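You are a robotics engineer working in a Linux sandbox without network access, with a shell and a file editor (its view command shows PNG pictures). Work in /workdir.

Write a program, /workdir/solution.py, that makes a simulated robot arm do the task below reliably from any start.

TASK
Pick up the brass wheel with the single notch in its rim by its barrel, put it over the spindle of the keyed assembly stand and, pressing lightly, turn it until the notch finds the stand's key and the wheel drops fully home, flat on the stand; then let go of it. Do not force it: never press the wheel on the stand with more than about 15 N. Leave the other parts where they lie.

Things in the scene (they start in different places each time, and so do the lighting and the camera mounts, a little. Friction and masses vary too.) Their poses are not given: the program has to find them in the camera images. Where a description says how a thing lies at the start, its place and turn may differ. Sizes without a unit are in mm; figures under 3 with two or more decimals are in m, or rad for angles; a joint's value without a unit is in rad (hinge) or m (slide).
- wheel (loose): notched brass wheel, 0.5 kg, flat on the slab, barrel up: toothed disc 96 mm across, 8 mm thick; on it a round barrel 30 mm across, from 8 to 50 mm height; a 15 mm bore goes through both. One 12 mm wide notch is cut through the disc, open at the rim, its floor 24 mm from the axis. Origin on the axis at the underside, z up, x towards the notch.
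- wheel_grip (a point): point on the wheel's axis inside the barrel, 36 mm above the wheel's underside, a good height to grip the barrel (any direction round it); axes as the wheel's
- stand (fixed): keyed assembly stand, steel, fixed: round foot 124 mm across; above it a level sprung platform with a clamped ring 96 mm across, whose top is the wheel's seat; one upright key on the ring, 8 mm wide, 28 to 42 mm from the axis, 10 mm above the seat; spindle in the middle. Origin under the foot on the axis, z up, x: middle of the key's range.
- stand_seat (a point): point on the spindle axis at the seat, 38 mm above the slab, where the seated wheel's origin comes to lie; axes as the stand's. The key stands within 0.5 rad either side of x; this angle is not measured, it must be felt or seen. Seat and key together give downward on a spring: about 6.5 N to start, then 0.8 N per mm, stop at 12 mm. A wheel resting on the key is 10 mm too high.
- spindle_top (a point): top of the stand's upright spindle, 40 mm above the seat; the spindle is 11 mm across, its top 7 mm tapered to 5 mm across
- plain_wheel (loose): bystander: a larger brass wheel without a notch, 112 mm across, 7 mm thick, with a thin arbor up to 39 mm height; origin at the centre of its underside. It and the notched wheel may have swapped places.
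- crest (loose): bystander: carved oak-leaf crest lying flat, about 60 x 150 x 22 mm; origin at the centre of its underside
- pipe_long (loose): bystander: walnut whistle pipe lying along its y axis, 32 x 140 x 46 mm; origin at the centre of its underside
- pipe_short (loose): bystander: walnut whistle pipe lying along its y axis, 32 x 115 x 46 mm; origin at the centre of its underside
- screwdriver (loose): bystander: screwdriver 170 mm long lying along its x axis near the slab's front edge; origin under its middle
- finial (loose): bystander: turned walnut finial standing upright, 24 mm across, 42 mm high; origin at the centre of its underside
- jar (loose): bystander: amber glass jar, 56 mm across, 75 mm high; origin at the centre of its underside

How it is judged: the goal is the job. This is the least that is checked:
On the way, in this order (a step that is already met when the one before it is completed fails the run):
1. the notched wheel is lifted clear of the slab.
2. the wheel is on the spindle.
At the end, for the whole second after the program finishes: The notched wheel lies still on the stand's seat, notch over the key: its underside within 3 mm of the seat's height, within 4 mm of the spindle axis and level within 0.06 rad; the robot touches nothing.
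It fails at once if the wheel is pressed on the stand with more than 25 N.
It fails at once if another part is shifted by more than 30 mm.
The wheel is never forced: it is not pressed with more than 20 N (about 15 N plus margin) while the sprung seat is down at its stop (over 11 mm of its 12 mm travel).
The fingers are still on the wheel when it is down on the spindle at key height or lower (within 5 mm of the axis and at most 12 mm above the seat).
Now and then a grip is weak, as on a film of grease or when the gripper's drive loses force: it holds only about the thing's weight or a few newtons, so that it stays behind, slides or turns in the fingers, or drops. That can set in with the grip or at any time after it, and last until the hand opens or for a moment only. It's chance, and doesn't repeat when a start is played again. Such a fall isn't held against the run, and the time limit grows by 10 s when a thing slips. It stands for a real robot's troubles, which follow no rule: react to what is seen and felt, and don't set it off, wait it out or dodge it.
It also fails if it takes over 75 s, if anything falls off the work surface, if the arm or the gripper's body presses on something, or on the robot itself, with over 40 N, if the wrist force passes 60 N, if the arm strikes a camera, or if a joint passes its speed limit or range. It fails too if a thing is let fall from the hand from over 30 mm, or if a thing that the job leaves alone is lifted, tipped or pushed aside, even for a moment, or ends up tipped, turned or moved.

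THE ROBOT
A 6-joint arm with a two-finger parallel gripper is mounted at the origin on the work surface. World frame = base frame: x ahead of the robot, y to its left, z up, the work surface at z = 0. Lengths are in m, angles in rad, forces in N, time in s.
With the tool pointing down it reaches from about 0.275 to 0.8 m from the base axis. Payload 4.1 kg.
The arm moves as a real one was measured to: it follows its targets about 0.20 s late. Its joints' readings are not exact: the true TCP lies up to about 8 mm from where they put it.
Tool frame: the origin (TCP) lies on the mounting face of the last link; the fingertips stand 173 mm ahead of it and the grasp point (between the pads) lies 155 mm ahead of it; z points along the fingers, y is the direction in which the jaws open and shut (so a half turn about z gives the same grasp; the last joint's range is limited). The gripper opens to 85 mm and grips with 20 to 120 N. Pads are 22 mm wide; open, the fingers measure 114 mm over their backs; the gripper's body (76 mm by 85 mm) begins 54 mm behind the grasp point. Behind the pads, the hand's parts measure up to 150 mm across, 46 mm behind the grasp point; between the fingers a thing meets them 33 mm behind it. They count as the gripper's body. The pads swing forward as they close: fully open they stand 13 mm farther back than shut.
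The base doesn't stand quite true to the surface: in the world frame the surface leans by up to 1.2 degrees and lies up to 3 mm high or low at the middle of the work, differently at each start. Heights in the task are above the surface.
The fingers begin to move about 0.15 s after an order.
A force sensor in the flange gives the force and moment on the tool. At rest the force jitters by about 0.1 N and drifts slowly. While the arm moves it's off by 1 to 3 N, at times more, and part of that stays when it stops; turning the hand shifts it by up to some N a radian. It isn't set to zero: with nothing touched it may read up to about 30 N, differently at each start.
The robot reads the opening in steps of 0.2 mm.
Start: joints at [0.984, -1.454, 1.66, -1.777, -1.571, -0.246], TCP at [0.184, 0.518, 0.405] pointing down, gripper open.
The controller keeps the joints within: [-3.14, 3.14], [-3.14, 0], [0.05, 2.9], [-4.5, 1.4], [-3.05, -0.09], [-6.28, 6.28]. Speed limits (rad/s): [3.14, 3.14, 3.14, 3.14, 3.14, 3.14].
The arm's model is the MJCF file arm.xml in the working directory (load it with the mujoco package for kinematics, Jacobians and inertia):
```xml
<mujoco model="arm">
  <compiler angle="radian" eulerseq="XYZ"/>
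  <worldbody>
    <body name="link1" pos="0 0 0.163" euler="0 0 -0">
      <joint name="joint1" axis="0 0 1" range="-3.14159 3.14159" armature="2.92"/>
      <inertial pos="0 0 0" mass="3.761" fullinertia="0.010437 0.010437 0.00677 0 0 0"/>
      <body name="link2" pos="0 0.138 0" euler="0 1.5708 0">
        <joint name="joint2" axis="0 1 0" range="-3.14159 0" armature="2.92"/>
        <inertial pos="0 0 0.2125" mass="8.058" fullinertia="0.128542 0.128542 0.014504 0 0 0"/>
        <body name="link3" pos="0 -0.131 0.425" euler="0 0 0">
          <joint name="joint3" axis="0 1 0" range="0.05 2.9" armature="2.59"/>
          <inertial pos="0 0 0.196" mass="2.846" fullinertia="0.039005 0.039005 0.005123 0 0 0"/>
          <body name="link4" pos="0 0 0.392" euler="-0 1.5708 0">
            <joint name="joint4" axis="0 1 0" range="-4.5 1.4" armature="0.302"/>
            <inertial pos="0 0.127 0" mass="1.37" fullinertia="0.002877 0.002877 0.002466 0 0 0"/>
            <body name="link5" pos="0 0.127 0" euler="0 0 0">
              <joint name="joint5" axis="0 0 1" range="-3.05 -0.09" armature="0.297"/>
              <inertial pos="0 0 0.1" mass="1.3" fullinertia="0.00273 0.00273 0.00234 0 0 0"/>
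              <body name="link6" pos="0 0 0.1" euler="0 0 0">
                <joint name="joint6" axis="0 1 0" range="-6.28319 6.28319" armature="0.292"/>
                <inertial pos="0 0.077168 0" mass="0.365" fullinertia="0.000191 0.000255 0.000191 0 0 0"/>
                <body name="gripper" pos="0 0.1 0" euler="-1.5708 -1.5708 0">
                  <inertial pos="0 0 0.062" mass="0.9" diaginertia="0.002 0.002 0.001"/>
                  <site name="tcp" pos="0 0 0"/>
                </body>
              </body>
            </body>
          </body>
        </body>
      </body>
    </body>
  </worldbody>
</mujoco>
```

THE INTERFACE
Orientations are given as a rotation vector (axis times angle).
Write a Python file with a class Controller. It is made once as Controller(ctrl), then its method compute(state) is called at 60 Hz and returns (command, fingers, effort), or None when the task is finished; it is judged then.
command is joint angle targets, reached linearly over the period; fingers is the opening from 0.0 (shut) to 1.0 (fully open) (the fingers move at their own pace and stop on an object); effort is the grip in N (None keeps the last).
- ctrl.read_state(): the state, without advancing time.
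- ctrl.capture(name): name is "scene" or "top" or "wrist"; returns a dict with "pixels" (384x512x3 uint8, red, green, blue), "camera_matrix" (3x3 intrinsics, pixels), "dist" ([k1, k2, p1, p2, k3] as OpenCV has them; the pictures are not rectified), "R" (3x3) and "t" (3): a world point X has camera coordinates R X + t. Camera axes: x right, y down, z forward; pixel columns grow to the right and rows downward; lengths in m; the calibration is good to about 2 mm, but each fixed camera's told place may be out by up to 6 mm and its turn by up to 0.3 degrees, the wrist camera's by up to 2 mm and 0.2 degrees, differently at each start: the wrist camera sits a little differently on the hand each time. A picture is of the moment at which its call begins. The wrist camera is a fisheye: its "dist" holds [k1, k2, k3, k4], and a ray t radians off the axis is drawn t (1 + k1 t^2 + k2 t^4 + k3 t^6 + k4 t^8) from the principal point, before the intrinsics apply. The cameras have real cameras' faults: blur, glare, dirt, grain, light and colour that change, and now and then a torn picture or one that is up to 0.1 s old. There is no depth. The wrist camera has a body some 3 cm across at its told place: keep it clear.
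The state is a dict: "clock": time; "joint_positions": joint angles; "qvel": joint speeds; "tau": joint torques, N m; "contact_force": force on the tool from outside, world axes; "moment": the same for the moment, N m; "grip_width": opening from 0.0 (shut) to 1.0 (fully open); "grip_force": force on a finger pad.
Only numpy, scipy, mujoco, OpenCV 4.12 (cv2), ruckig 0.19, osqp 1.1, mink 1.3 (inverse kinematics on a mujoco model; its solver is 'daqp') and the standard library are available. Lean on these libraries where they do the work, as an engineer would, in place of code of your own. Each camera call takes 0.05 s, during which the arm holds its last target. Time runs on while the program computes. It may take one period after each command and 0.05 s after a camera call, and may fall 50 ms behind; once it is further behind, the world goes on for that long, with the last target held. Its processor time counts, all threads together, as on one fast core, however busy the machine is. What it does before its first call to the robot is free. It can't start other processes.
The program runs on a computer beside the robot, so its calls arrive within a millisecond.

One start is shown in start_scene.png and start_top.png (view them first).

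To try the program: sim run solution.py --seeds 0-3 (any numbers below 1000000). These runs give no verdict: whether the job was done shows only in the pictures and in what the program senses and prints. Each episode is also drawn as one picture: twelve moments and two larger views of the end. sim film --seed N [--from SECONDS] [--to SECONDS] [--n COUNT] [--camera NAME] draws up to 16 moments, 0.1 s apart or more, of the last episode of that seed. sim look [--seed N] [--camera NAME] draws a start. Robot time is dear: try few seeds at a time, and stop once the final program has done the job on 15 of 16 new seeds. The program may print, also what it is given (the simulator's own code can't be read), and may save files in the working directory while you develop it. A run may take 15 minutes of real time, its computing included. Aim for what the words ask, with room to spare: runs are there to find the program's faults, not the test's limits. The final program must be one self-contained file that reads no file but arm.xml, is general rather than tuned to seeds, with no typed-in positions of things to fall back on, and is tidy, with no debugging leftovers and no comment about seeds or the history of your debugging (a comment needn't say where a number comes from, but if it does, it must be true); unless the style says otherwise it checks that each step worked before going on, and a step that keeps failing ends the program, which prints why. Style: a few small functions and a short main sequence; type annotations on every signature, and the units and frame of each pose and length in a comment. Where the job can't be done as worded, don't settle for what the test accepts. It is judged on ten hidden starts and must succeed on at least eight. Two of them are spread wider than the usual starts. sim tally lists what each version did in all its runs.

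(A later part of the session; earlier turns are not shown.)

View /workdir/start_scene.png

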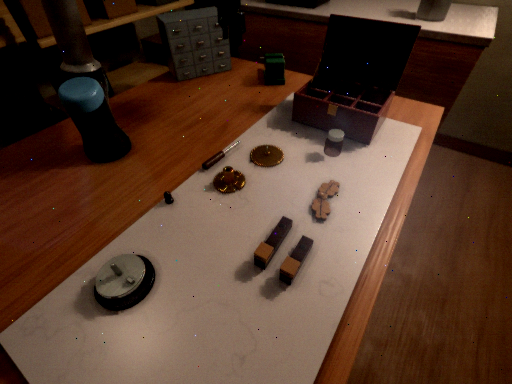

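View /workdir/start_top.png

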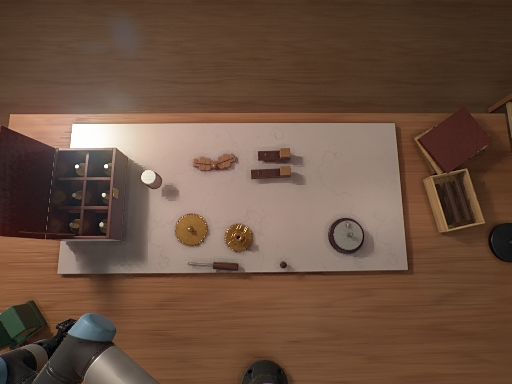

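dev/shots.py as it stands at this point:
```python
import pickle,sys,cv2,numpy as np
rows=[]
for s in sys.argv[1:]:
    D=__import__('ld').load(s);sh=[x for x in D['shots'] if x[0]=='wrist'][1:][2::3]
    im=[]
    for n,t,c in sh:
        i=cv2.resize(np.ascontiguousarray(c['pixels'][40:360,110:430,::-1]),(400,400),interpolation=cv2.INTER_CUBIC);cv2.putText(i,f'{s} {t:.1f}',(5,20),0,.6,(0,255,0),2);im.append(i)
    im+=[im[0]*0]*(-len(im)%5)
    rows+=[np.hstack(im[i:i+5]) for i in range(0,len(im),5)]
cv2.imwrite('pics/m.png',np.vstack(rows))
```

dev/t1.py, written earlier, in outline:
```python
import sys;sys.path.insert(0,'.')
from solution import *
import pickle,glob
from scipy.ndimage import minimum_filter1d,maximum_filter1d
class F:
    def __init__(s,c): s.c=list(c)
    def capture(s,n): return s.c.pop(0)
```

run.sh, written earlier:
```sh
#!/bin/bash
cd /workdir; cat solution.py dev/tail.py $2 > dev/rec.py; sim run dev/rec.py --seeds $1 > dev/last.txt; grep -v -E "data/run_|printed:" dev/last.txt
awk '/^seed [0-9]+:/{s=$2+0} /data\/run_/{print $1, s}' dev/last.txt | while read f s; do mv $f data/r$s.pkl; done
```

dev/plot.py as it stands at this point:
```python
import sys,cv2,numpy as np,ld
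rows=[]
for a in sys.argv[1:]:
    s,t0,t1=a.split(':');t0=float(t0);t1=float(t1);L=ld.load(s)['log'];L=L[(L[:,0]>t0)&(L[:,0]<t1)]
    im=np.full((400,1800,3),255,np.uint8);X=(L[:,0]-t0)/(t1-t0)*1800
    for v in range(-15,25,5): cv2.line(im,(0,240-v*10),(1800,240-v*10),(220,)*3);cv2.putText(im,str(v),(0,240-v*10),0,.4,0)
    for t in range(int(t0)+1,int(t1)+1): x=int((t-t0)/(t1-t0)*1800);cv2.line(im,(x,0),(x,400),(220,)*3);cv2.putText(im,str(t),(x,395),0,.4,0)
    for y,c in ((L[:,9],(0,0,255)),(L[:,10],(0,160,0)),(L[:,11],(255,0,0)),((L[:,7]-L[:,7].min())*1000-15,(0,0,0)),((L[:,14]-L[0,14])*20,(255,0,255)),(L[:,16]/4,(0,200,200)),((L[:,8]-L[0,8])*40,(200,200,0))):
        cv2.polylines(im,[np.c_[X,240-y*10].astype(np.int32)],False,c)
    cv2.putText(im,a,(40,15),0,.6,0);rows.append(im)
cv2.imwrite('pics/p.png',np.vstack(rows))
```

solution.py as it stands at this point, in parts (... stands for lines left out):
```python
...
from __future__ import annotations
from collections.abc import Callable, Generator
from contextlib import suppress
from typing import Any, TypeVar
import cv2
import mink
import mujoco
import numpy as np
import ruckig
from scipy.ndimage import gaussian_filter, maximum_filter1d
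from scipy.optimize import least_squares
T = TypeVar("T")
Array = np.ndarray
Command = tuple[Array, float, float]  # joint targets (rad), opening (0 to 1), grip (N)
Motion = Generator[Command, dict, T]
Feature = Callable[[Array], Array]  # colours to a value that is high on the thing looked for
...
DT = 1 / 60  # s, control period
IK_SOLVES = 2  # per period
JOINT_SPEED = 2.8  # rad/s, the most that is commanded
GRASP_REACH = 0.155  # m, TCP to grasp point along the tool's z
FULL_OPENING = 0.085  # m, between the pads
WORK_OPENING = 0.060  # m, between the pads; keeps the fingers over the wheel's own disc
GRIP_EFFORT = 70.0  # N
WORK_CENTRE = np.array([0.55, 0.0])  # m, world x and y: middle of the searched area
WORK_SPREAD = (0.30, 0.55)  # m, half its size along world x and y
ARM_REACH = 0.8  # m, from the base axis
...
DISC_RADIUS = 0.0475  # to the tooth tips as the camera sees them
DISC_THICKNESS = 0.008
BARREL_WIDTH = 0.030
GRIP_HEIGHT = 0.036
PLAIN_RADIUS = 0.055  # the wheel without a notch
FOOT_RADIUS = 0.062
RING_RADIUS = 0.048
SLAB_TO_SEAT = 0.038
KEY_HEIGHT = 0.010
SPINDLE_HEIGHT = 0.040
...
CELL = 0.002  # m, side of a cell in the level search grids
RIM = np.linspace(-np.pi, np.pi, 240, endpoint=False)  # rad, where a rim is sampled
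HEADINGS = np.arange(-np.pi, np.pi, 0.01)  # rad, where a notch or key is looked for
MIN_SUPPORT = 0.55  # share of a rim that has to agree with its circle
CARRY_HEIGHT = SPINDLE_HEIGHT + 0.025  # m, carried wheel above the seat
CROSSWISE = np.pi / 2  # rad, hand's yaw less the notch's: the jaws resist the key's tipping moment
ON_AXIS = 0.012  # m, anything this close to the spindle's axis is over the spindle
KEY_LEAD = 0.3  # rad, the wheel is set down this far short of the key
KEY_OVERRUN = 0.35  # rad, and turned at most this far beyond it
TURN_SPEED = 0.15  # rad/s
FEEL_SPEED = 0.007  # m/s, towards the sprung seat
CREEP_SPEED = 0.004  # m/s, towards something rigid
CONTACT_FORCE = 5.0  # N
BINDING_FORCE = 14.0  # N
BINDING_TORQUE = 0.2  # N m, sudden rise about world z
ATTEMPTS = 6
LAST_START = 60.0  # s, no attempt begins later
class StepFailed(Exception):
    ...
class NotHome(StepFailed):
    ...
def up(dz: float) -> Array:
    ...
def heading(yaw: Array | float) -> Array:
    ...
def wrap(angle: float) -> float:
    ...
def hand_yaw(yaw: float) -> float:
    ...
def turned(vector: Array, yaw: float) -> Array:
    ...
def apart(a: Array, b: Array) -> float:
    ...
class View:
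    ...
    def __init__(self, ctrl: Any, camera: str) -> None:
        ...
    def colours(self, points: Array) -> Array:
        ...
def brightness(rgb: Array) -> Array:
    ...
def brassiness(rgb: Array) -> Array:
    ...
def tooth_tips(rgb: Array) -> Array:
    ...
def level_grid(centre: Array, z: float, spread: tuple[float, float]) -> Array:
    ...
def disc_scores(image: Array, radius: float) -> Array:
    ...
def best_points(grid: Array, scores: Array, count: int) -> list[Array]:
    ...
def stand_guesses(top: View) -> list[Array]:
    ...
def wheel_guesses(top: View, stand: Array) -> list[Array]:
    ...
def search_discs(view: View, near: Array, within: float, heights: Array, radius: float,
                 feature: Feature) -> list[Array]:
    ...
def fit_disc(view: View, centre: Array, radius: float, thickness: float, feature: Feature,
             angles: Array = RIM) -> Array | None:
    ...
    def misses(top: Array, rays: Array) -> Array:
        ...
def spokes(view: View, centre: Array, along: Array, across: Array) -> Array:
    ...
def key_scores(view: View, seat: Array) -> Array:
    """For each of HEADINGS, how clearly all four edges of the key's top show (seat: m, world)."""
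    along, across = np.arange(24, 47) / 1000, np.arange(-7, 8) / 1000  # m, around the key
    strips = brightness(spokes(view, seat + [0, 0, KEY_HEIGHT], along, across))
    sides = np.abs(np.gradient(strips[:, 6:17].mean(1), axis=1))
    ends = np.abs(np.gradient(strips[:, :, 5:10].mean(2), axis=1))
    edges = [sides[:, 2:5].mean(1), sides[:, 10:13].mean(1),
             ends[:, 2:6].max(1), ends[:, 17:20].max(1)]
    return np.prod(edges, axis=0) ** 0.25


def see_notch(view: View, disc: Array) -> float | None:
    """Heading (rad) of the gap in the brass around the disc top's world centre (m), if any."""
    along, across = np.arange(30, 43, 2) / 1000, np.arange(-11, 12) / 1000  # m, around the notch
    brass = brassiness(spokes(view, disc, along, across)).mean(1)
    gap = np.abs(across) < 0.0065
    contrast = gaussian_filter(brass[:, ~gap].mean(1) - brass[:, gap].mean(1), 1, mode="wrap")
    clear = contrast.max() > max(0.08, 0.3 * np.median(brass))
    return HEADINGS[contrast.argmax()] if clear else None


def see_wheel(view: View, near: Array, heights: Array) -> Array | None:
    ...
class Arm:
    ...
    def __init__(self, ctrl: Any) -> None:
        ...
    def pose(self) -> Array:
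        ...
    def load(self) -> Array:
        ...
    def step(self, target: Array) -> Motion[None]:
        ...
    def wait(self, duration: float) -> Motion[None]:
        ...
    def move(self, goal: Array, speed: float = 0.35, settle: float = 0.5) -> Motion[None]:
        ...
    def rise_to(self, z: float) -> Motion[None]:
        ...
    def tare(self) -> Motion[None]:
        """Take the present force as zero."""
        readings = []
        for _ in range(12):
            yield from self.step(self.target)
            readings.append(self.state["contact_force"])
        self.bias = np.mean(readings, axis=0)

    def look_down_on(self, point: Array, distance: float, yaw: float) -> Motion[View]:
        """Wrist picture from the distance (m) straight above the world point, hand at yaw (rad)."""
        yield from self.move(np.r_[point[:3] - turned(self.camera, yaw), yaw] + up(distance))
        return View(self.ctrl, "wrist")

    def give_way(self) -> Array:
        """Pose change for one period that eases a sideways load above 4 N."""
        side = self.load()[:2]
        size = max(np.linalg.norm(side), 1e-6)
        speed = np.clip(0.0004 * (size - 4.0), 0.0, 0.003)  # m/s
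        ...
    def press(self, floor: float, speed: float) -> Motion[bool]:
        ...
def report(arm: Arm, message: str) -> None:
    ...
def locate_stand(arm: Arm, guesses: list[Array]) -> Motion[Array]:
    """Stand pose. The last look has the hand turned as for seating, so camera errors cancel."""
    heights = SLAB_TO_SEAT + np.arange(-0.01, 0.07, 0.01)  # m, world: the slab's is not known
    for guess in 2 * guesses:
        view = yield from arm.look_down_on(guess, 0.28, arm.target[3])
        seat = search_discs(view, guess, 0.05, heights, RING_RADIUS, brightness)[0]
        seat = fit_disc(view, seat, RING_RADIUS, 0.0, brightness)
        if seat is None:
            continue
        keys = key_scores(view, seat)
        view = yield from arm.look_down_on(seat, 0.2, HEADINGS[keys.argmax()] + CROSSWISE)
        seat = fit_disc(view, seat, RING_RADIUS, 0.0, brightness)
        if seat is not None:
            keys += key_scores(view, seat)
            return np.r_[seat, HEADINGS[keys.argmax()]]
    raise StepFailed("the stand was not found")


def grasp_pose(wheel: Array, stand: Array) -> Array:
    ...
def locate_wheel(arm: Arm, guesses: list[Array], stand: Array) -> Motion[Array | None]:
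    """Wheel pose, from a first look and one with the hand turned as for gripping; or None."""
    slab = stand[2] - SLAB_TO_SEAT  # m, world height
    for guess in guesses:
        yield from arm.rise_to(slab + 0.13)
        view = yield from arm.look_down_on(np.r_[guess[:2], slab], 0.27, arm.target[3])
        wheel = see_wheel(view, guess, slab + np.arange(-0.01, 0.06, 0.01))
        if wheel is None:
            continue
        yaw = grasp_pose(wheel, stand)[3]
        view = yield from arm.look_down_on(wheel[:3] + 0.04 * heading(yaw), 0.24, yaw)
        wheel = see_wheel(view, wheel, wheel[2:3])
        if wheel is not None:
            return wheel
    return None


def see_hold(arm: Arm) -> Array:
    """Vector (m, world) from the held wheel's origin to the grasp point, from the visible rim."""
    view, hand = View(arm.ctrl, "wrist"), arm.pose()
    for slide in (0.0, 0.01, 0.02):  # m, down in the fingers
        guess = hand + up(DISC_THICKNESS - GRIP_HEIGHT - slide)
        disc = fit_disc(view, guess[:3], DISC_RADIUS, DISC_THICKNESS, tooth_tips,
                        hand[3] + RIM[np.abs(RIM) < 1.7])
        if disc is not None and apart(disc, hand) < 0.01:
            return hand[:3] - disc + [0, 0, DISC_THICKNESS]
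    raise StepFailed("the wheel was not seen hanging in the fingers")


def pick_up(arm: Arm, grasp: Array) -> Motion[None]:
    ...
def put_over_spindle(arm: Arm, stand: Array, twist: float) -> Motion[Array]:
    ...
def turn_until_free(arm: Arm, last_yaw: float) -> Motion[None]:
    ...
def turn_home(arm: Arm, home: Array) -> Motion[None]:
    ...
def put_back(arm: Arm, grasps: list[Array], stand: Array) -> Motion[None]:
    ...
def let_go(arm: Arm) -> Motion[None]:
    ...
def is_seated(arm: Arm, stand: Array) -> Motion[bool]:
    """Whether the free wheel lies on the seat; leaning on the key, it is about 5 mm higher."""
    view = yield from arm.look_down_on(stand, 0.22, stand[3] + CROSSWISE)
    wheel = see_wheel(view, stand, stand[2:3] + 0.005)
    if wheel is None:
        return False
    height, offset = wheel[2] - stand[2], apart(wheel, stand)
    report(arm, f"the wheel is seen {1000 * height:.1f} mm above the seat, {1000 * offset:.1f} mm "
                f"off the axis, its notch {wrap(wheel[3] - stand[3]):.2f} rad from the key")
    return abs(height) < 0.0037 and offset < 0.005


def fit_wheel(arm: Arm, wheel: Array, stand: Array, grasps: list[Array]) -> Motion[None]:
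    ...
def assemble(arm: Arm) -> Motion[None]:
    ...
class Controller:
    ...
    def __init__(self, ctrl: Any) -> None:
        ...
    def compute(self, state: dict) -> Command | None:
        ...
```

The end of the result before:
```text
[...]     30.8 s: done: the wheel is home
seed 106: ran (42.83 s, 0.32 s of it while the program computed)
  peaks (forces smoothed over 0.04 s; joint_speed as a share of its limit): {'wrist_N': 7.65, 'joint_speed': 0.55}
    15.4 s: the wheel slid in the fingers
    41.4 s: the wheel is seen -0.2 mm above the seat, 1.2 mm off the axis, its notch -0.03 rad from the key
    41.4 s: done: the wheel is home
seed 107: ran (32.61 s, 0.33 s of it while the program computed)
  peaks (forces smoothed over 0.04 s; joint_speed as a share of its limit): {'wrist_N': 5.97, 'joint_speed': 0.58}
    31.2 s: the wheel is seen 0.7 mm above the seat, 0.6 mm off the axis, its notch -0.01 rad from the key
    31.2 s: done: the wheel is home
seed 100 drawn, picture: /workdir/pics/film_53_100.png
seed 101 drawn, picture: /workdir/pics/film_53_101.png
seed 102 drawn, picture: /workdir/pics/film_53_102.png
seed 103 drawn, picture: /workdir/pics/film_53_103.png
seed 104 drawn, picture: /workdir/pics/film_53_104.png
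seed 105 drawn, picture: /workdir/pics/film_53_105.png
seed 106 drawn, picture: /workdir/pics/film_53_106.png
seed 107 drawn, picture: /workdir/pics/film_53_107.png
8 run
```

```bash
cd /workdir; echo "def _inject(c,st,r): return None if 'locate_wheel' in c.done else r" > dev/inj_s1.py; echo "def _inject(c,st,r): return None if 'locate_stand' in c.done else r" > dev/inj_s0.py
dev/run.sh 104 dev/inj_s1.py;  dev/run.sh 101 dev/inj_s0.py; dev/run.sh 105 dev/inj_s0.py; python dev/shots.py 104 101 105; sim look --seed 104 --camera top
```

View /workdir/pics/m.png

View /workdir/pics/look_104.png

```text
seed 104: ran (16.64 s, 0.82 s of it while the program computed)
  peaks (forces smoothed over 0.04 s; joint_speed as a share of its limit): {'wrist_N': 1.15, 'joint_speed': 0.54}
      5.3 locate_stand [ 0.5613 -0.2494  0.0628 -0.4416] z 0.1419 yaw 1.129 [-0.2 -0.2  0.3] 0
      15.1 locate_wheel None z 0.1717 yaw 0.029 [-2.1 -2.3  0.4] 0
    15.1 s: the notched wheel was not found
seed 104 drawn, picture: /workdir/pics/film_54_104.png
1 run
seed 101: ran (6.92 s, 0.38 s of it while the program computed)
  peaks (forces smoothed over 0.04 s; joint_speed as a share of its limit): {'wrist_N': 1.02, 'joint_speed': 0.35}
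      5.3 locate_stand [ 0.4994 -0.2525  0.063  -0.3616] z 0.1422 yaw 1.219 [-0.  -0.   0.8] 0
seed 101 drawn, picture: /workdir/pics/film_55_101.png
1 run
seed 105: ran (6.32 s, 0.36 s of it while the program computed)
  peaks (forces smoothed over 0.04 s; joint_speed as a share of its limit): {'wrist_N': 1.12, 'joint_speed': 0.31}
      4.7 locate_stand [ 0.587  -0.0669  0.0679 -0.3316] z 0.1469 yaw 1.239 [ 0.3 -0.2  0.2] 0
seed 105 drawn, picture: /workdir/pics/film_56_105.png
1 run
picture: /workdir/pics/look_8.png
```

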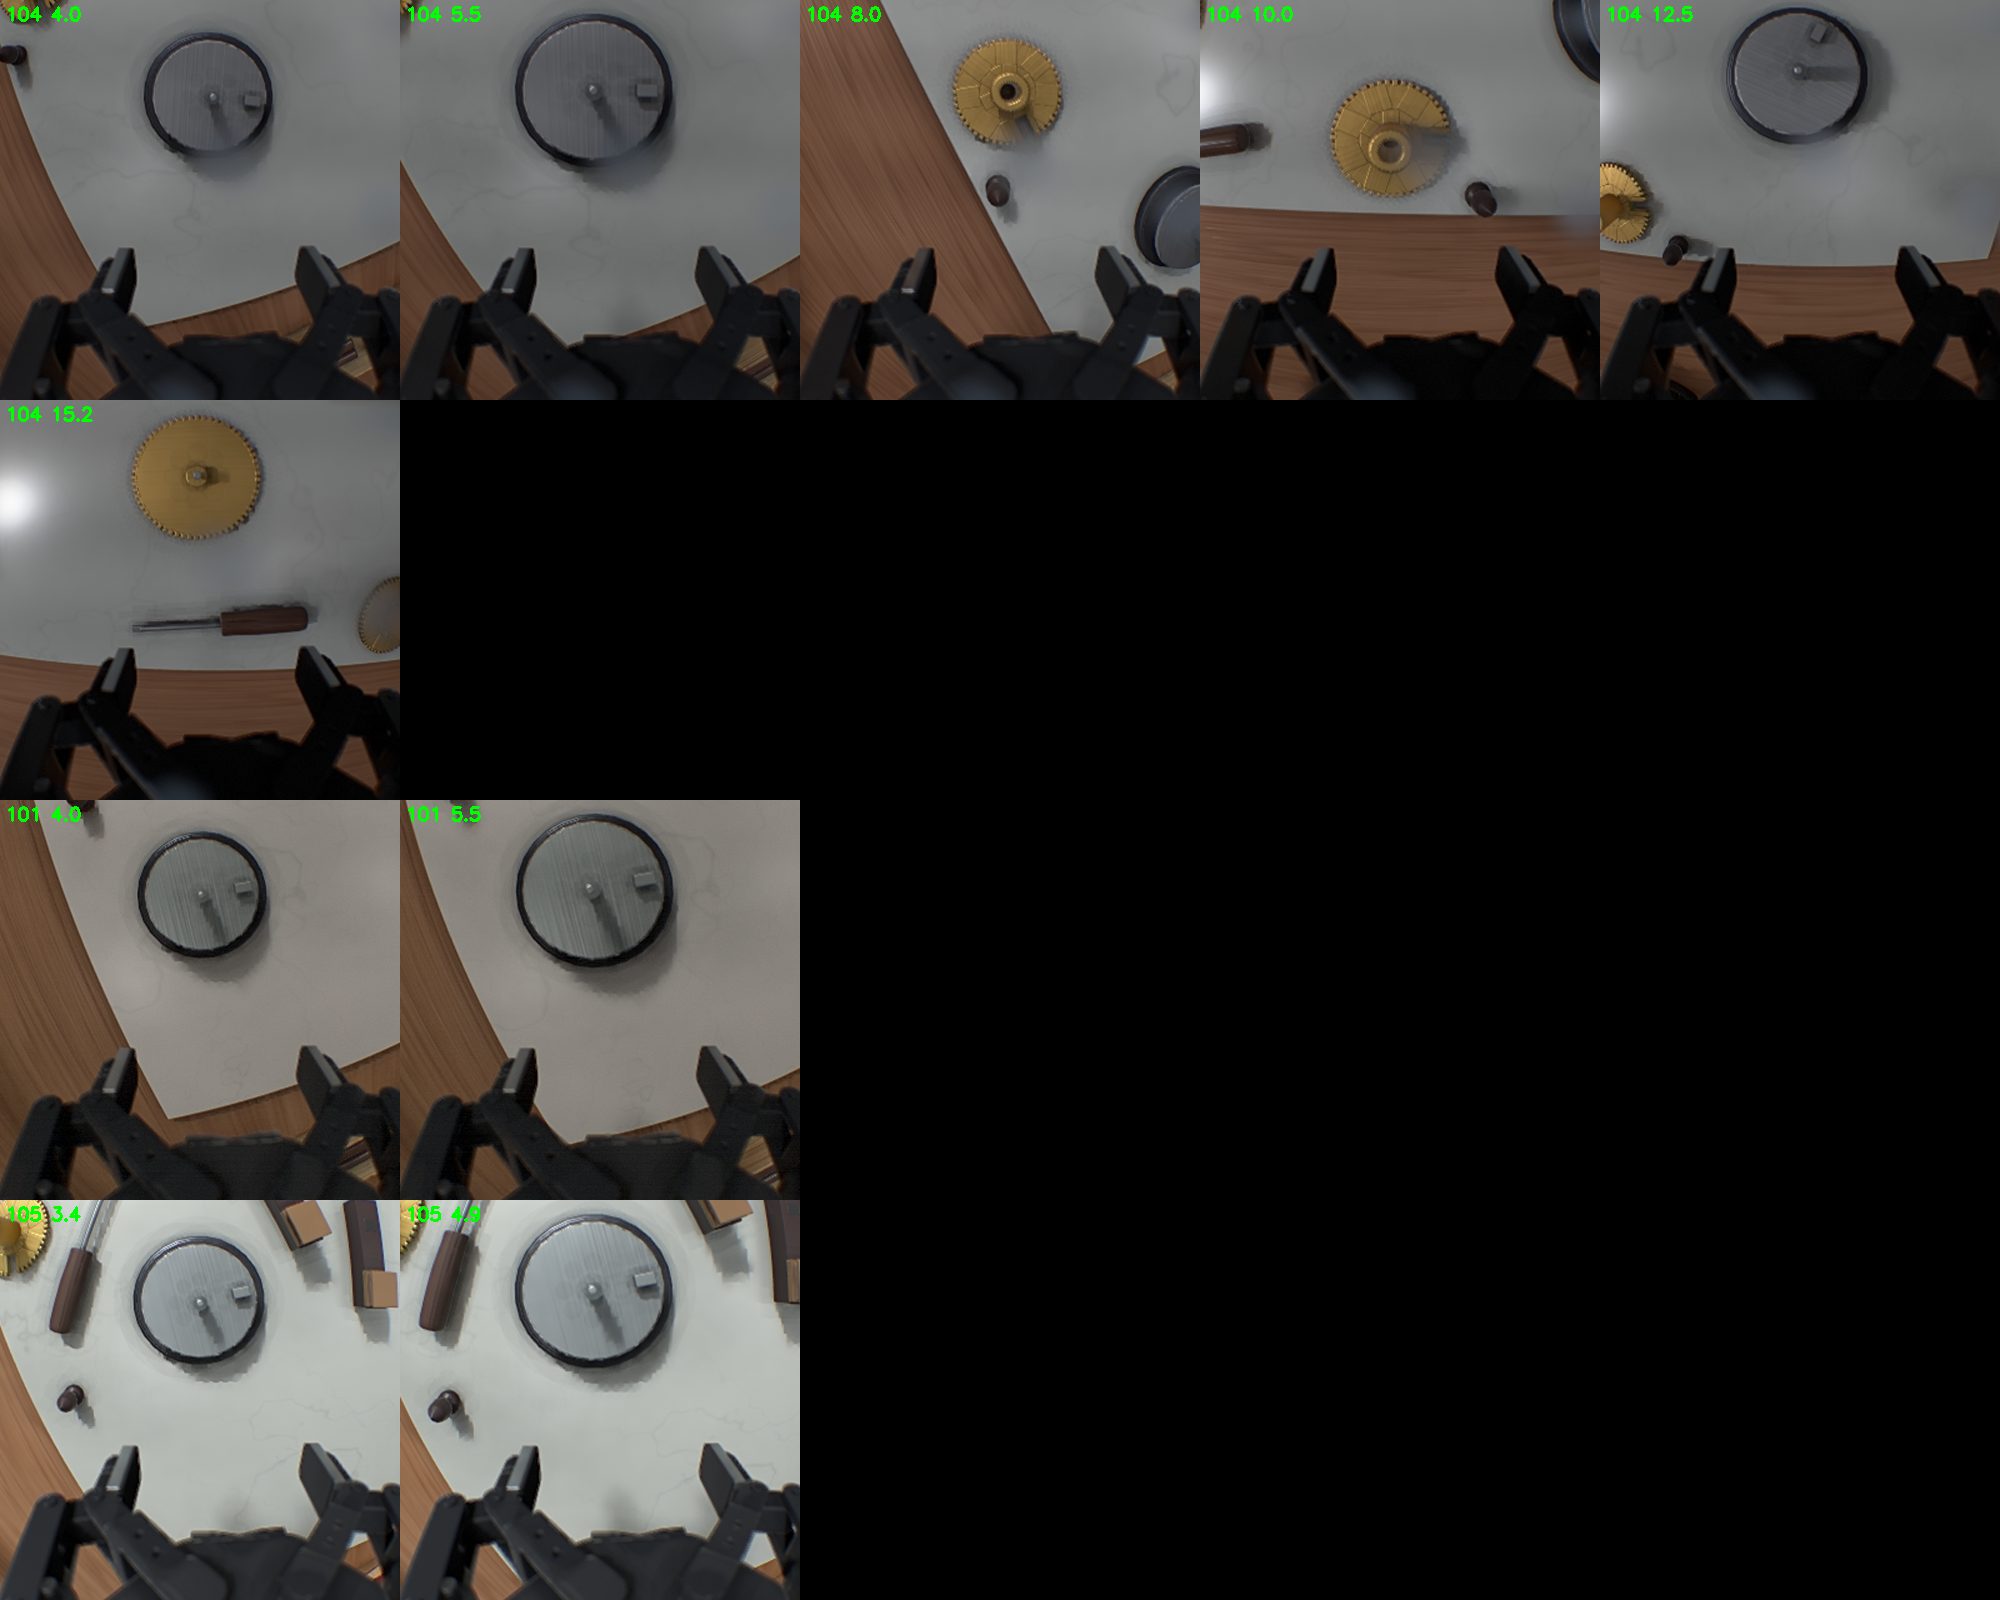

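```text
The path /workdir/pics/look_104.png does not exist. Please provide a valid path.
```

```bash
cd /workdir; cat > dev/t6.py <<'E'
from t1 import *
np.set_printoptions(precision=2)
for s in [*range(1,21),101,104,105]:
    V=list(views(s));o=[]
    KS=[]
    for i in (0,1):
        v=V[i][1];seat=search_discs(v,v.origin,.05,np.arange(.04,.09,.01),.048,brightness)[0];seat=fit_disc(v,seat,.048,0,brightness)
        st=brightness(spokes(v,seat+[0,0,.01],np.arange(24,47)/1000,np.arange(-7,8)/1000));top=st[:,6:17,5:10].mean((1,2))
        KS.append((key_scores(v,seat),(np.median(top)-top).clip(0)))
    for g in (0,2,4):
        K=sum(k*np.exp(-g*d) for k,d in KS);a=HEADINGS[K.argmax()]
        o.append(np.array([a,K.max()/K[abs(HEADINGS-a)>.12].max(),K.max()/K[abs(HEADINGS-a)>.3].max()]))
    print(s,*o,round(KS[1][1][K.argmax()],2))
E
cd dev; PYTHONPATH=.. python t6.py
```

```text
Traceback (most recent call last):
  File "/workdir/dev/t6.py", line 1, in <module>
    from t1 import *
  File "/workdir/dev/t1.py", line 2, in <module>
    from solution import *
  File "/workdir/solution.py", line 16, in <module>
    import cv2
ModuleNotFoundError: No module named 'cv2'
```

```bash
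cd /workdir; python dev/t6.py
```

```text
1 [0.18 2.74 6.67] [0.18 3.3  7.31] [0.18 3.97 7.36] 0.0
2 [-0.22  2.04  3.37] [-0.21  2.55  4.49] [-0.21  3.19  4.49] 0.0
3 [-0.36  1.03  1.76] [-0.36  2.86  2.86] [-0.36  2.7   2.7 ] 0.07
4 [-0.22  1.16  1.89] [-0.19  3.36  4.15] [-0.19  4.12  5.66] 0.03
5 [-0.6   1.82  1.84] [-0.6   2.84  3.24] [-0.6   3.    5.71] 0.0
6 [0.4  1.18 2.36] [0.41 3.   4.76] [0.41 3.66 5.39] 0.06
7 [-0.45  1.14  3.16] [-0.44  3.54  3.54] [-0.44  3.39  3.39] 0.08
8 [0.64 2.57 4.33] [0.64 3.18 6.6 ] [0.64 3.92 6.97] 0.0
9 [0.44 1.97 3.81] [0.44 3.33 4.91] [0.44 4.07 5.43] 0.01
10 [-0.26  1.26  2.62] [-0.26  2.73  2.73] [-0.26  2.85  2.85] 0.05
11 [-0.74  1.47  3.28] [-0.74  5.06  5.84] [-0.74  5.71  5.71] 0.08
12 [-0.38  2.92  4.11] [-0.37  3.84  6.36] [-0.37  5.08  6.35] 0.0
13 [-0.62  1.41  2.67] [-0.59  4.51  5.08] [-0.59  7.67  8.87] 0.02
14 [0.44 1.86 3.38] [0.44 2.93 3.5 ] [0.44 3.21 3.59] 0.0
15 [-0.31  2.41  4.03] [-0.31  3.55  7.09] [-0.31  3.9   7.92] 0.0
16 [0.02 2.38 4.73] [0.02 4.19 4.81] [0.03 4.81 4.81] 0.0
17 [-0.41  1.73  3.57] [-0.41  3.41  3.41] [-0.41  3.14  3.14] 0.06
18 [0.13 2.34 3.4 ] [0.16 3.39 5.04] [0.16 4.38 4.71] 0.07
19 [-0.56  1.4   3.49] [-0.56  4.16  4.69] [-0.56  4.38  4.38] 0.0
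20 [-0.03  1.47  1.47] [-0.03  2.44  3.39] [-0.03  2.69  6.69] 0.0
101 [-0.36  1.03  1.86] [-0.13  2.26  3.08] [-0.09  2.87  3.18] 0.14
104 [-0.44  1.34  3.57] [-0.43  4.25  5.89] [-0.43  6.09  6.25] 0.08
105 [-0.33  1.04  2.19] [-0.08  3.36  3.86] [-0.07  4.46  7.7 ] 0.05
```

```bash
cd /workdir; python - <<'E'
s=open('solution.py').read()
def rep(a,b):
    global s
    assert s.count(a)==1,(a,s.count(a));s=s.replace(a,b)
def between(a,b,new):
    global s
    i=s.index(a);j=s.index(b,i);s=s[:i]+new+s[j:]
rep('''    return np.prod(edges, axis=0) ** 0.25
''','''    tops = strips[:, 6:17, 5:10].mean((1, 2))
    shade = (np.median(tops) - tops).clip(0)  # the key's shadow has its outline, but is darker
    return np.prod(edges, axis=0) ** 0.25 * np.exp(-3 * shade)
''')
rep('''def see_notch(''','''def see_stand(view: View, near: Array, heights: Array) -> tuple[Array, Array] | None:
    """World centre of the seat, sought around near at the world heights (m), and key_scores."""
    guess = search_discs(view, near, 0.05, heights, RING_RADIUS, brightness)[0]
    seat = fit_disc(view, guess, RING_RADIUS, 0.0, brightness)
    return None if seat is None else (seat, key_scores(view, seat))


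def see_notch(''')
rep('''    def look_down_on(self, point: Array, distance: float, yaw: float) -> Motion[View]:
        """Wrist picture from the distance (m) straight above the world point, hand at yaw (rad)."""
        yield from self.move(np.r_[point[:3] - turned(self.camera, yaw), yaw] + up(distance))
        return View(self.ctrl, "wrist")
''','''    def look(self, eye: Array, yaw: float, see: Callable[[View], T | None]) -> Motion[T | None]:
        """What see finds with the wrist camera at the world point eye (m), hand at yaw (rad).

        Finding nothing, it tries from either side, in case dirt or glare is in the way.
        """
        for side in (0.0, 0.04, -0.04):  # m
            yield from self.move(np.r_[eye + turned([0, side, 0] - self.camera, yaw), yaw])
            if (found := see(View(self.ctrl, "wrist"))) is not None:
                return found
        return None
''')
between("    for guess in 2 * guesses:","    raise StepFailed(\"the stand",'''    for guess in guesses:
        eye = guess + turned(np.array([-0.03, 0.0, 0.28]), arm.target[3])
        first = yield from arm.look(eye, arm.target[3], lambda v: see_stand(v, guess, heights))
        if first is None:
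            continue
        seat, keys = first
        yaw = HEADINGS[keys.argmax()] + CROSSWISE
        second = yield from arm.look(seat + [0, 0, 0.2], yaw, lambda v: see_stand(v, seat, seat[2:]))
        if second is not None:
            return np.r_[second[0], HEADINGS[(keys + second[1]).argmax()]]
''')
between("    slab = stand[2] - SLAB_TO_SEAT  # m, world height\n    for","def see_hold",'''    slab = stand[2] - SLAB_TO_SEAT  # m, world height
    heights = slab + np.arange(-0.01, 0.06, 0.01)  # m, world: on the slab up to on the key
    for guess in guesses:
        yield from arm.rise_to(slab + 0.13)
        eye = np.r_[guess[:2], slab + 0.27]
        rough = yield from arm.look(eye, arm.target[3], lambda v: see_wheel(v, guess, heights))
        if rough is None:
            continue
        yaw = grasp_pose(rough, stand)[3]
        eye = rough[:3] + turned(np.array([0.04, 0.0, 0.24]), yaw)
        wheel = yield from arm.look(eye, yaw, lambda v: see_wheel(v, rough, rough[2:3]))
        if wheel is not None:
            return wheel
    return None


''')
between("    view = yield from arm.look_down_on(stand, 0.22","    if wheel is None:\n        return False",'''    wheel = yield from arm.look(stand[:3] + [0, 0, 0.22], stand[3] + CROSSWISE,
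                                lambda v: see_wheel(v, stand, stand[2:3] + 0.005))
''')
rep("KEY_OVERRUN = 0.35","KEY_OVERRUN = 0.4")
rep("second = yield from arm.look(seat + [0, 0, 0.2], yaw, lambda v: see_stand(v, seat, seat[2:]))","eye = seat + [0, 0, 0.2]\n        second = yield from arm.look(eye, yaw, lambda v: see_stand(v, seat, seat[2:]))")
open('solution.py','w').write(s)
E
awk 'length>100{print FNR": "length}' solution.py; grep -n look_down solution.py; dev/run.sh 104; dev/run.sh 105
```

```text
seed 104: ran (32.63 s, 0.62 s of it while the program computed)
  peaks (forces smoothed over 0.04 s; joint_speed as a share of its limit): {'wrist_N': 8.59, 'joint_speed': 0.54}
      5.4 locate_stand [ 0.5613 -0.2493  0.0627 -0.4216] z 0.1424 yaw 1.149 [ 0.1 -0.4  0.4] 0
      11.3 locate_wheel [ 0.4324 -0.0458  0.0257 -1.5416] z 0.1416 yaw 0.029 [-1.8 -1.5 -0.4] 0
      14.2 see_hold [ 0.0008 -0.0007  0.0362] z 0.0620 yaw 0.029 [-1.1 -1.6  5. ] 70
      15.1 see_hold [ 0.0007 -0.0007  0.0358] z 0.0732 yaw 0.029 [-2.2 -1.8 -4.8] 69
      17.8 see_hold [ 0.0008 -0.      0.0379] z 0.1632 yaw 0.849 [-0.7 -0.3 -4.8] 69
      24.3 put_over_spindle [ 0.5621 -0.2493  0.1006  1.1492] z 0.1076 yaw 0.849 [-1.1 -0.5  5.6] 70
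      28.4 turn_home None z 0.0967 yaw 1.152 [-0.9  0.9  7.2] 70
    31.2 s: the wheel is seen 0.6 mm above the seat, 1.2 mm off the axis, its notch -0.01 rad from the key
    31.2 s: done: the wheel is home
seed 104 drawn, picture: /workdir/pics/film_57_104.png
1 run
seed 105: ran (31.13 s, 0.52 s of it while the program computed)
  peaks (forces smoothed over 0.04 s; joint_speed as a share of its limit): {'wrist_N': 9.01, 'joint_speed': 0.58}
      4.8 locate_stand [ 0.587  -0.0663  0.0676 -0.0716] z 0.1466 yaw 1.509 [-1.2 -0.4  0.4] 0
      9.7 locate_wheel [ 0.4257  0.085   0.0294 -1.8516] z 0.1451 yaw -0.290 [ 4.5 -5.6  0.2] 0
      12.6 see_hold [0.0012 0.0015 0.037 ] z 0.0657 yaw -0.281 [ 4.2 -5.4  4.8] 70
      13.5 see_hold [0.0012 0.0015 0.0371] z 0.0769 yaw -0.281 [ 3.7 -6.1 -5.2] 69
      16.6 see_hold [-0.0013  0.0013  0.0385] z 0.1681 yaw 1.199 [ 0.3  0.  -4.8] 69
      23.0 put_over_spindle [ 0.5857 -0.065   0.1061  1.4992] z 0.1132 yaw 1.199 [-1.2  0.2  5. ] 70
      26.9 turn_home None z 0.1024 yaw 1.467 [-1.9  0.6  7. ] 70
    29.7 s: the wheel is seen 1.0 mm above the seat, 0.8 mm off the axis, its notch -0.03 rad from the key
    29.7 s: done: the wheel is home
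seed 105 drawn, picture: /workdir/pics/film_58_105.png
1 run
```

```bash
cd /workdir; sim run solution.py --seeds 200-207 | grep -v printed
```

```text
seed 200: ran (30.27 s, 0.28 s of it while the program computed)
  peaks (forces smoothed over 0.04 s; joint_speed as a share of its limit): {'wrist_N': 9.0, 'joint_speed': 0.34}
    28.8 s: the wheel is seen 0.8 mm above the seat, 1.0 mm off the axis, its notch -0.02 rad from the key
    28.8 s: done: the wheel is home
seed 201: ran (32.46 s, 0.28 s of it while the program computed)
  peaks (forces smoothed over 0.04 s; joint_speed as a share of its limit): {'wrist_N': 5.65, 'joint_speed': 0.45}
    31.0 s: the wheel is seen 0.8 mm above the seat, 0.6 mm off the axis, its notch -0.04 rad from the key
    31.0 s: done: the wheel is home
seed 202: ran (31.26 s, 0.23 s of it while the program computed)
  peaks (forces smoothed over 0.04 s; joint_speed as a share of its limit): {'wrist_N': 5.36, 'joint_speed': 0.38}
    29.8 s: the wheel is seen 0.3 mm above the seat, 0.8 mm off the axis, its notch -0.01 rad from the key
    29.8 s: done: the wheel is home
seed 203: ran (31.9 s, 0.35 s of it while the program computed)
  peaks (forces smoothed over 0.04 s; joint_speed as a share of its limit): {'wrist_N': 6.18, 'joint_speed': 0.47}
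    30.4 s: the wheel is seen 1.5 mm above the seat, 1.1 mm off the axis, its notch -0.03 rad from the key
    30.4 s: done: the wheel is home
seed 204: ran (30.97 s, 0.25 s of it while the program computed)
  peaks (forces smoothed over 0.04 s; joint_speed as a share of its limit): {'wrist_N': 6.28, 'joint_speed': 0.5}
    29.5 s: the wheel is seen 0.6 mm above the seat, 1.6 mm off the axis, its notch -0.01 rad from the key
    29.5 s: done: the wheel is home
seed 205: ran (35.32 s, 0.18 s of it while the program computed)
  peaks (forces smoothed over 0.04 s; joint_speed as a share of its limit): {'wrist_N': 8.12, 'joint_speed': 0.47}
    33.9 s: the wheel is seen 0.8 mm above the seat, 1.1 mm off the axis, its notch 0.00 rad from the key
    33.9 s: done: the wheel is home
seed 206: ran (32.5 s, 0.28 s of it while the program computed)
  peaks (forces smoothed over 0.04 s; joint_speed as a share of its limit): {'wrist_N': 8.95, 'joint_speed': 0.46}
    31.1 s: the wheel is seen 0.4 mm above the seat, 1.2 mm off the axis, its notch -0.04 rad from the key
    31.1 s: done: the wheel is home
seed 207: ran (31.89 s, 0.24 s of it while the program computed)
  peaks (forces smoothed over 0.04 s; joint_speed as a share of its limit): {'wrist_N': 6.88, 'joint_speed': 0.72}
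    30.4 s: the wheel is seen 0.1 mm above the seat, 0.9 mm off the axis, its notch -0.01 rad from the key
    30.4 s: done: the wheel is home
seed 200 drawn, picture: /workdir/pics/film_66_200.png
seed 201 drawn, picture: /workdir/pics/film_66_201.png
seed 202 drawn, picture: /workdir/pics/film_66_202.png
seed 203 drawn, picture: /workdir/pics/film_66_203.png
seed 204 drawn, picture: /workdir/pics/film_66_204.png
seed 205 drawn, picture: /workdir/pics/film_66_205.png
seed 206 drawn, picture: /workdir/pics/film_66_206.png
seed 207 drawn, picture: /workdir/pics/film_66_207.png
8 run
```

```bash
cd /workdir; sim run solution.py --seeds 208-215 | grep -v -E "printed|drawn"; python - <<'E'
import cv2,glob,numpy as np
E=[];T=[]
for s in range(200,216):
    im=cv2.imread(glob.glob(f'pics/film_*_{s}.png')[0])
    e=im[675:,:600][20:260,180:420];e=cv2.resize(e,(330,330),interpolation=cv2.INTER_CUBIC);cv2.putText(e,str(s),(4,18),0,.6,(0,255,0),2);E.append(e)
    T.append(np.vstack([im[:225,:300],im[450:675,900:]]))
cv2.imwrite('pics/m.png',np.vstack([np.hstack(E[i:i+4]) for i in range(0,16,4)]))
cv2.imwrite('pics/p.png',np.vstack([np.hstack(T[i:i+6]+[T[0]*0]*(6-len(T[i:i+6]))) for i in range(0,16,6)]))
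E
sim tally solution.py
```

View /workdir/pics/m.png

View /workdir/pics/p.png

```text
seed 208: ran (31.12 s, 0.34 s of it while the program computed)
  peaks (forces smoothed over 0.04 s; joint_speed as a share of its limit): {'wrist_N': 8.32, 'joint_speed': 0.39}
    29.7 s: the wheel is seen 0.9 mm above the seat, 0.4 mm off the axis, its notch -0.06 rad from the key
    29.7 s: done: the wheel is home
seed 209: ran (34.84 s, 0.28 s of it while the program computed)
  peaks (forces smoothed over 0.04 s; joint_speed as a share of its limit): {'wrist_N': 6.09, 'joint_speed': 0.48}
    33.4 s: the wheel is seen 0.8 mm above the seat, 0.8 mm off the axis, its notch -0.03 rad from the key
    33.4 s: done: the wheel is home
seed 210: ran (31.58 s, 0.38 s of it while the program computed)
  peaks (forces smoothed over 0.04 s; joint_speed as a share of its limit): {'wrist_N': 5.52, 'joint_speed': 0.63}
    30.1 s: the wheel is seen 0.3 mm above the seat, 1.1 mm off the axis, its notch -0.01 rad from the key
    30.1 s: done: the wheel is home
seed 211: ran (36.58 s, 0.46 s of it while the program computed)
  peaks (forces smoothed over 0.04 s; joint_speed as a share of its limit): {'wrist_N': 7.15, 'joint_speed': 0.62}
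    35.1 s: the wheel is seen 1.4 mm above the seat, 0.9 mm off the axis, its notch -0.04 rad from the key
    35.1 s: done: the wheel is home
seed 212: ran (31.84 s, 0.26 s of it while the program computed)
  peaks (forces smoothed over 0.04 s; joint_speed as a share of its limit): {'wrist_N': 6.94, 'joint_speed': 0.45}
    30.4 s: the wheel is seen 1.4 mm above the seat, 1.2 mm off the axis, its notch -0.01 rad from the key
    30.4 s: done: the wheel is home
seed 213: ran (33.37 s, 0.26 s of it while the program computed)
  peaks (forces smoothed over 0.04 s; joint_speed as a share of its limit): {'wrist_N': 7.72, 'joint_speed': 0.47}
    31.9 s: the wheel is seen 1.3 mm above the seat, 1.5 mm off the axis, its notch -0.05 rad from the key
    31.9 s: done: the wheel is home
seed 214: ran (31.07 s, 0.28 s of it while the program computed)
  peaks (forces smoothed over 0.04 s; joint_speed as a share of its limit): {'wrist_N': 7.03, 'joint_speed': 0.51}
    29.6 s: the wheel is seen 0.5 mm above the seat, 0.5 mm off the axis, its notch -0.04 rad from the key
    29.6 s: done: the wheel is home
seed 215: ran (31.86 s, 0.29 s of it while the program computed)
  peaks (forces smoothed over 0.04 s; joint_speed as a share of its limit): {'wrist_N': 6.81, 'joint_speed': 0.44}
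    30.4 s: the wheel is seen 0.3 mm above the seat, 0.9 mm off the axis, its notch -0.04 rad from the key
    30.4 s: done: the wheel is home
8 run
versions 1-7: 35 runs
version 8, dev/rec.py: 1 runs, on seeds 15; peak wrist force 14 N, highest fall 72 mm, largest shift of a thing to be left alone 0 mm
version 9, dev/rec.py: 1 runs, on seeds 16; peak wrist force 12 N, highest fall 38 mm, largest shift of a thing to be left alone 0 mm
version 10, dev/rec.py: 1 runs, on seeds 16; peak wrist force 12 N, highest fall 37 mm, largest shift of a thing to be left alone 0 mm
version 11, dev/rec.py: 2 runs, on seeds 17-18; peak wrist force 18 N, highest fall 0 mm, largest shift of a thing to be left alone 0 mm
version 12, dev/rec.py: 2 runs, on seeds 19-20; peak wrist force 11 N, highest fall 82 mm, largest shift of a thing to be left alone 5 mm
version 13, dev/rec.py: 2 runs, on seeds 17-18; peak wrist force 14 N, highest fall 1 mm, largest shift of a thing to be left alone 0 mm
version 14, dev/rec.py: 1 runs, on seeds 19; peak wrist force 6 N, highest fall 59 mm, largest shift of a thing to be left alone 5 mm
version 15, solution.py: 8 runs, on seeds 100-107; peak wrist force 9 N, highest fall 0 mm, largest shift of a thing to be left alone 0 mm
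version 16, dev/rec.py: 1 runs, on seeds 104; peak wrist force 1 N, highest fall 0 mm, largest shift of a thing to be left alone 0 mm
version 17, dev/rec.py: 2 runs, on seeds 101,105; peak wrist force 1 N, highest fall 0 mm, largest shift of a thing to be left alone 0 mm
version 18, dev/rec.py: 2 runs, on seeds 104-105; peak wrist force 9 N, highest fall 0 mm, largest shift of a thing to be left alone 0 mm
version 19, solution.py as it stands: 16 runs, on seeds 200-215; peak wrist force 9 N, highest fall 0 mm, largest shift of a thing to be left alone 0 mm
```

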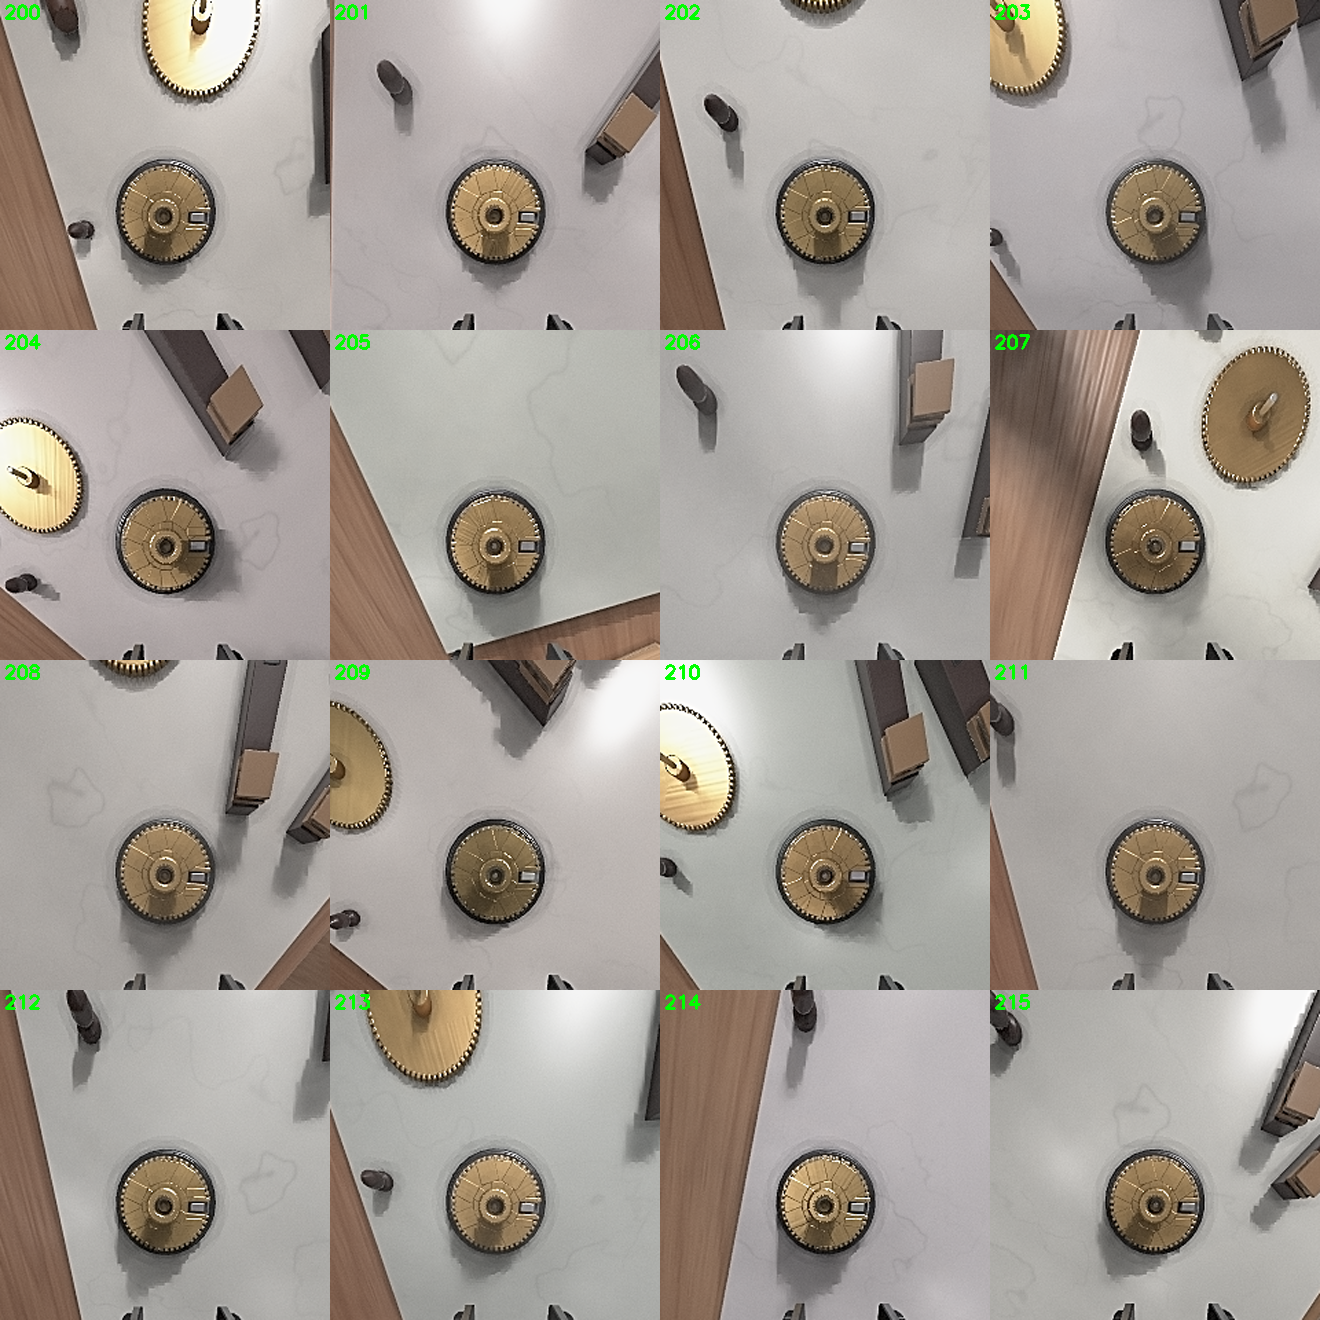

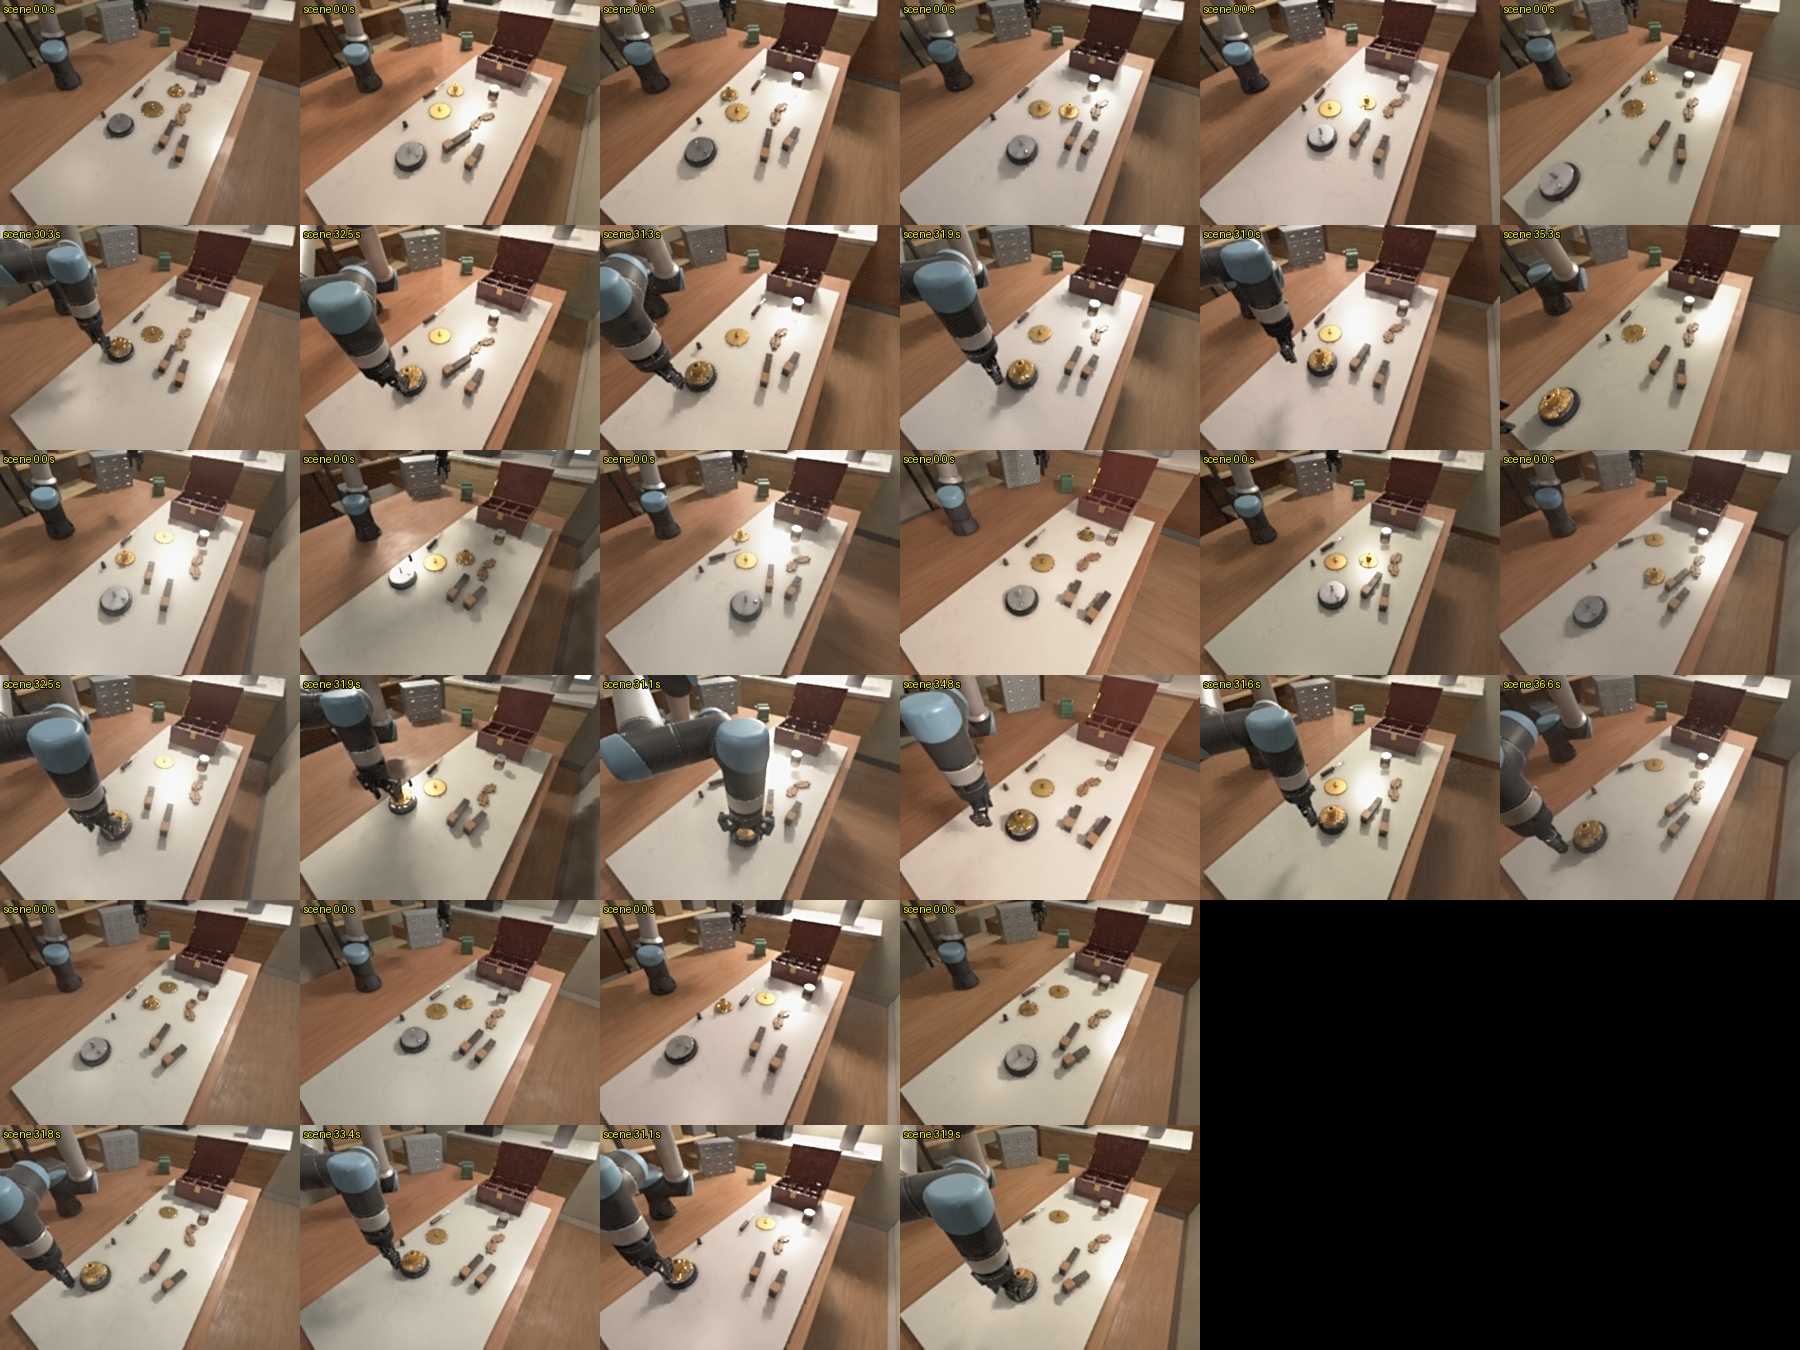

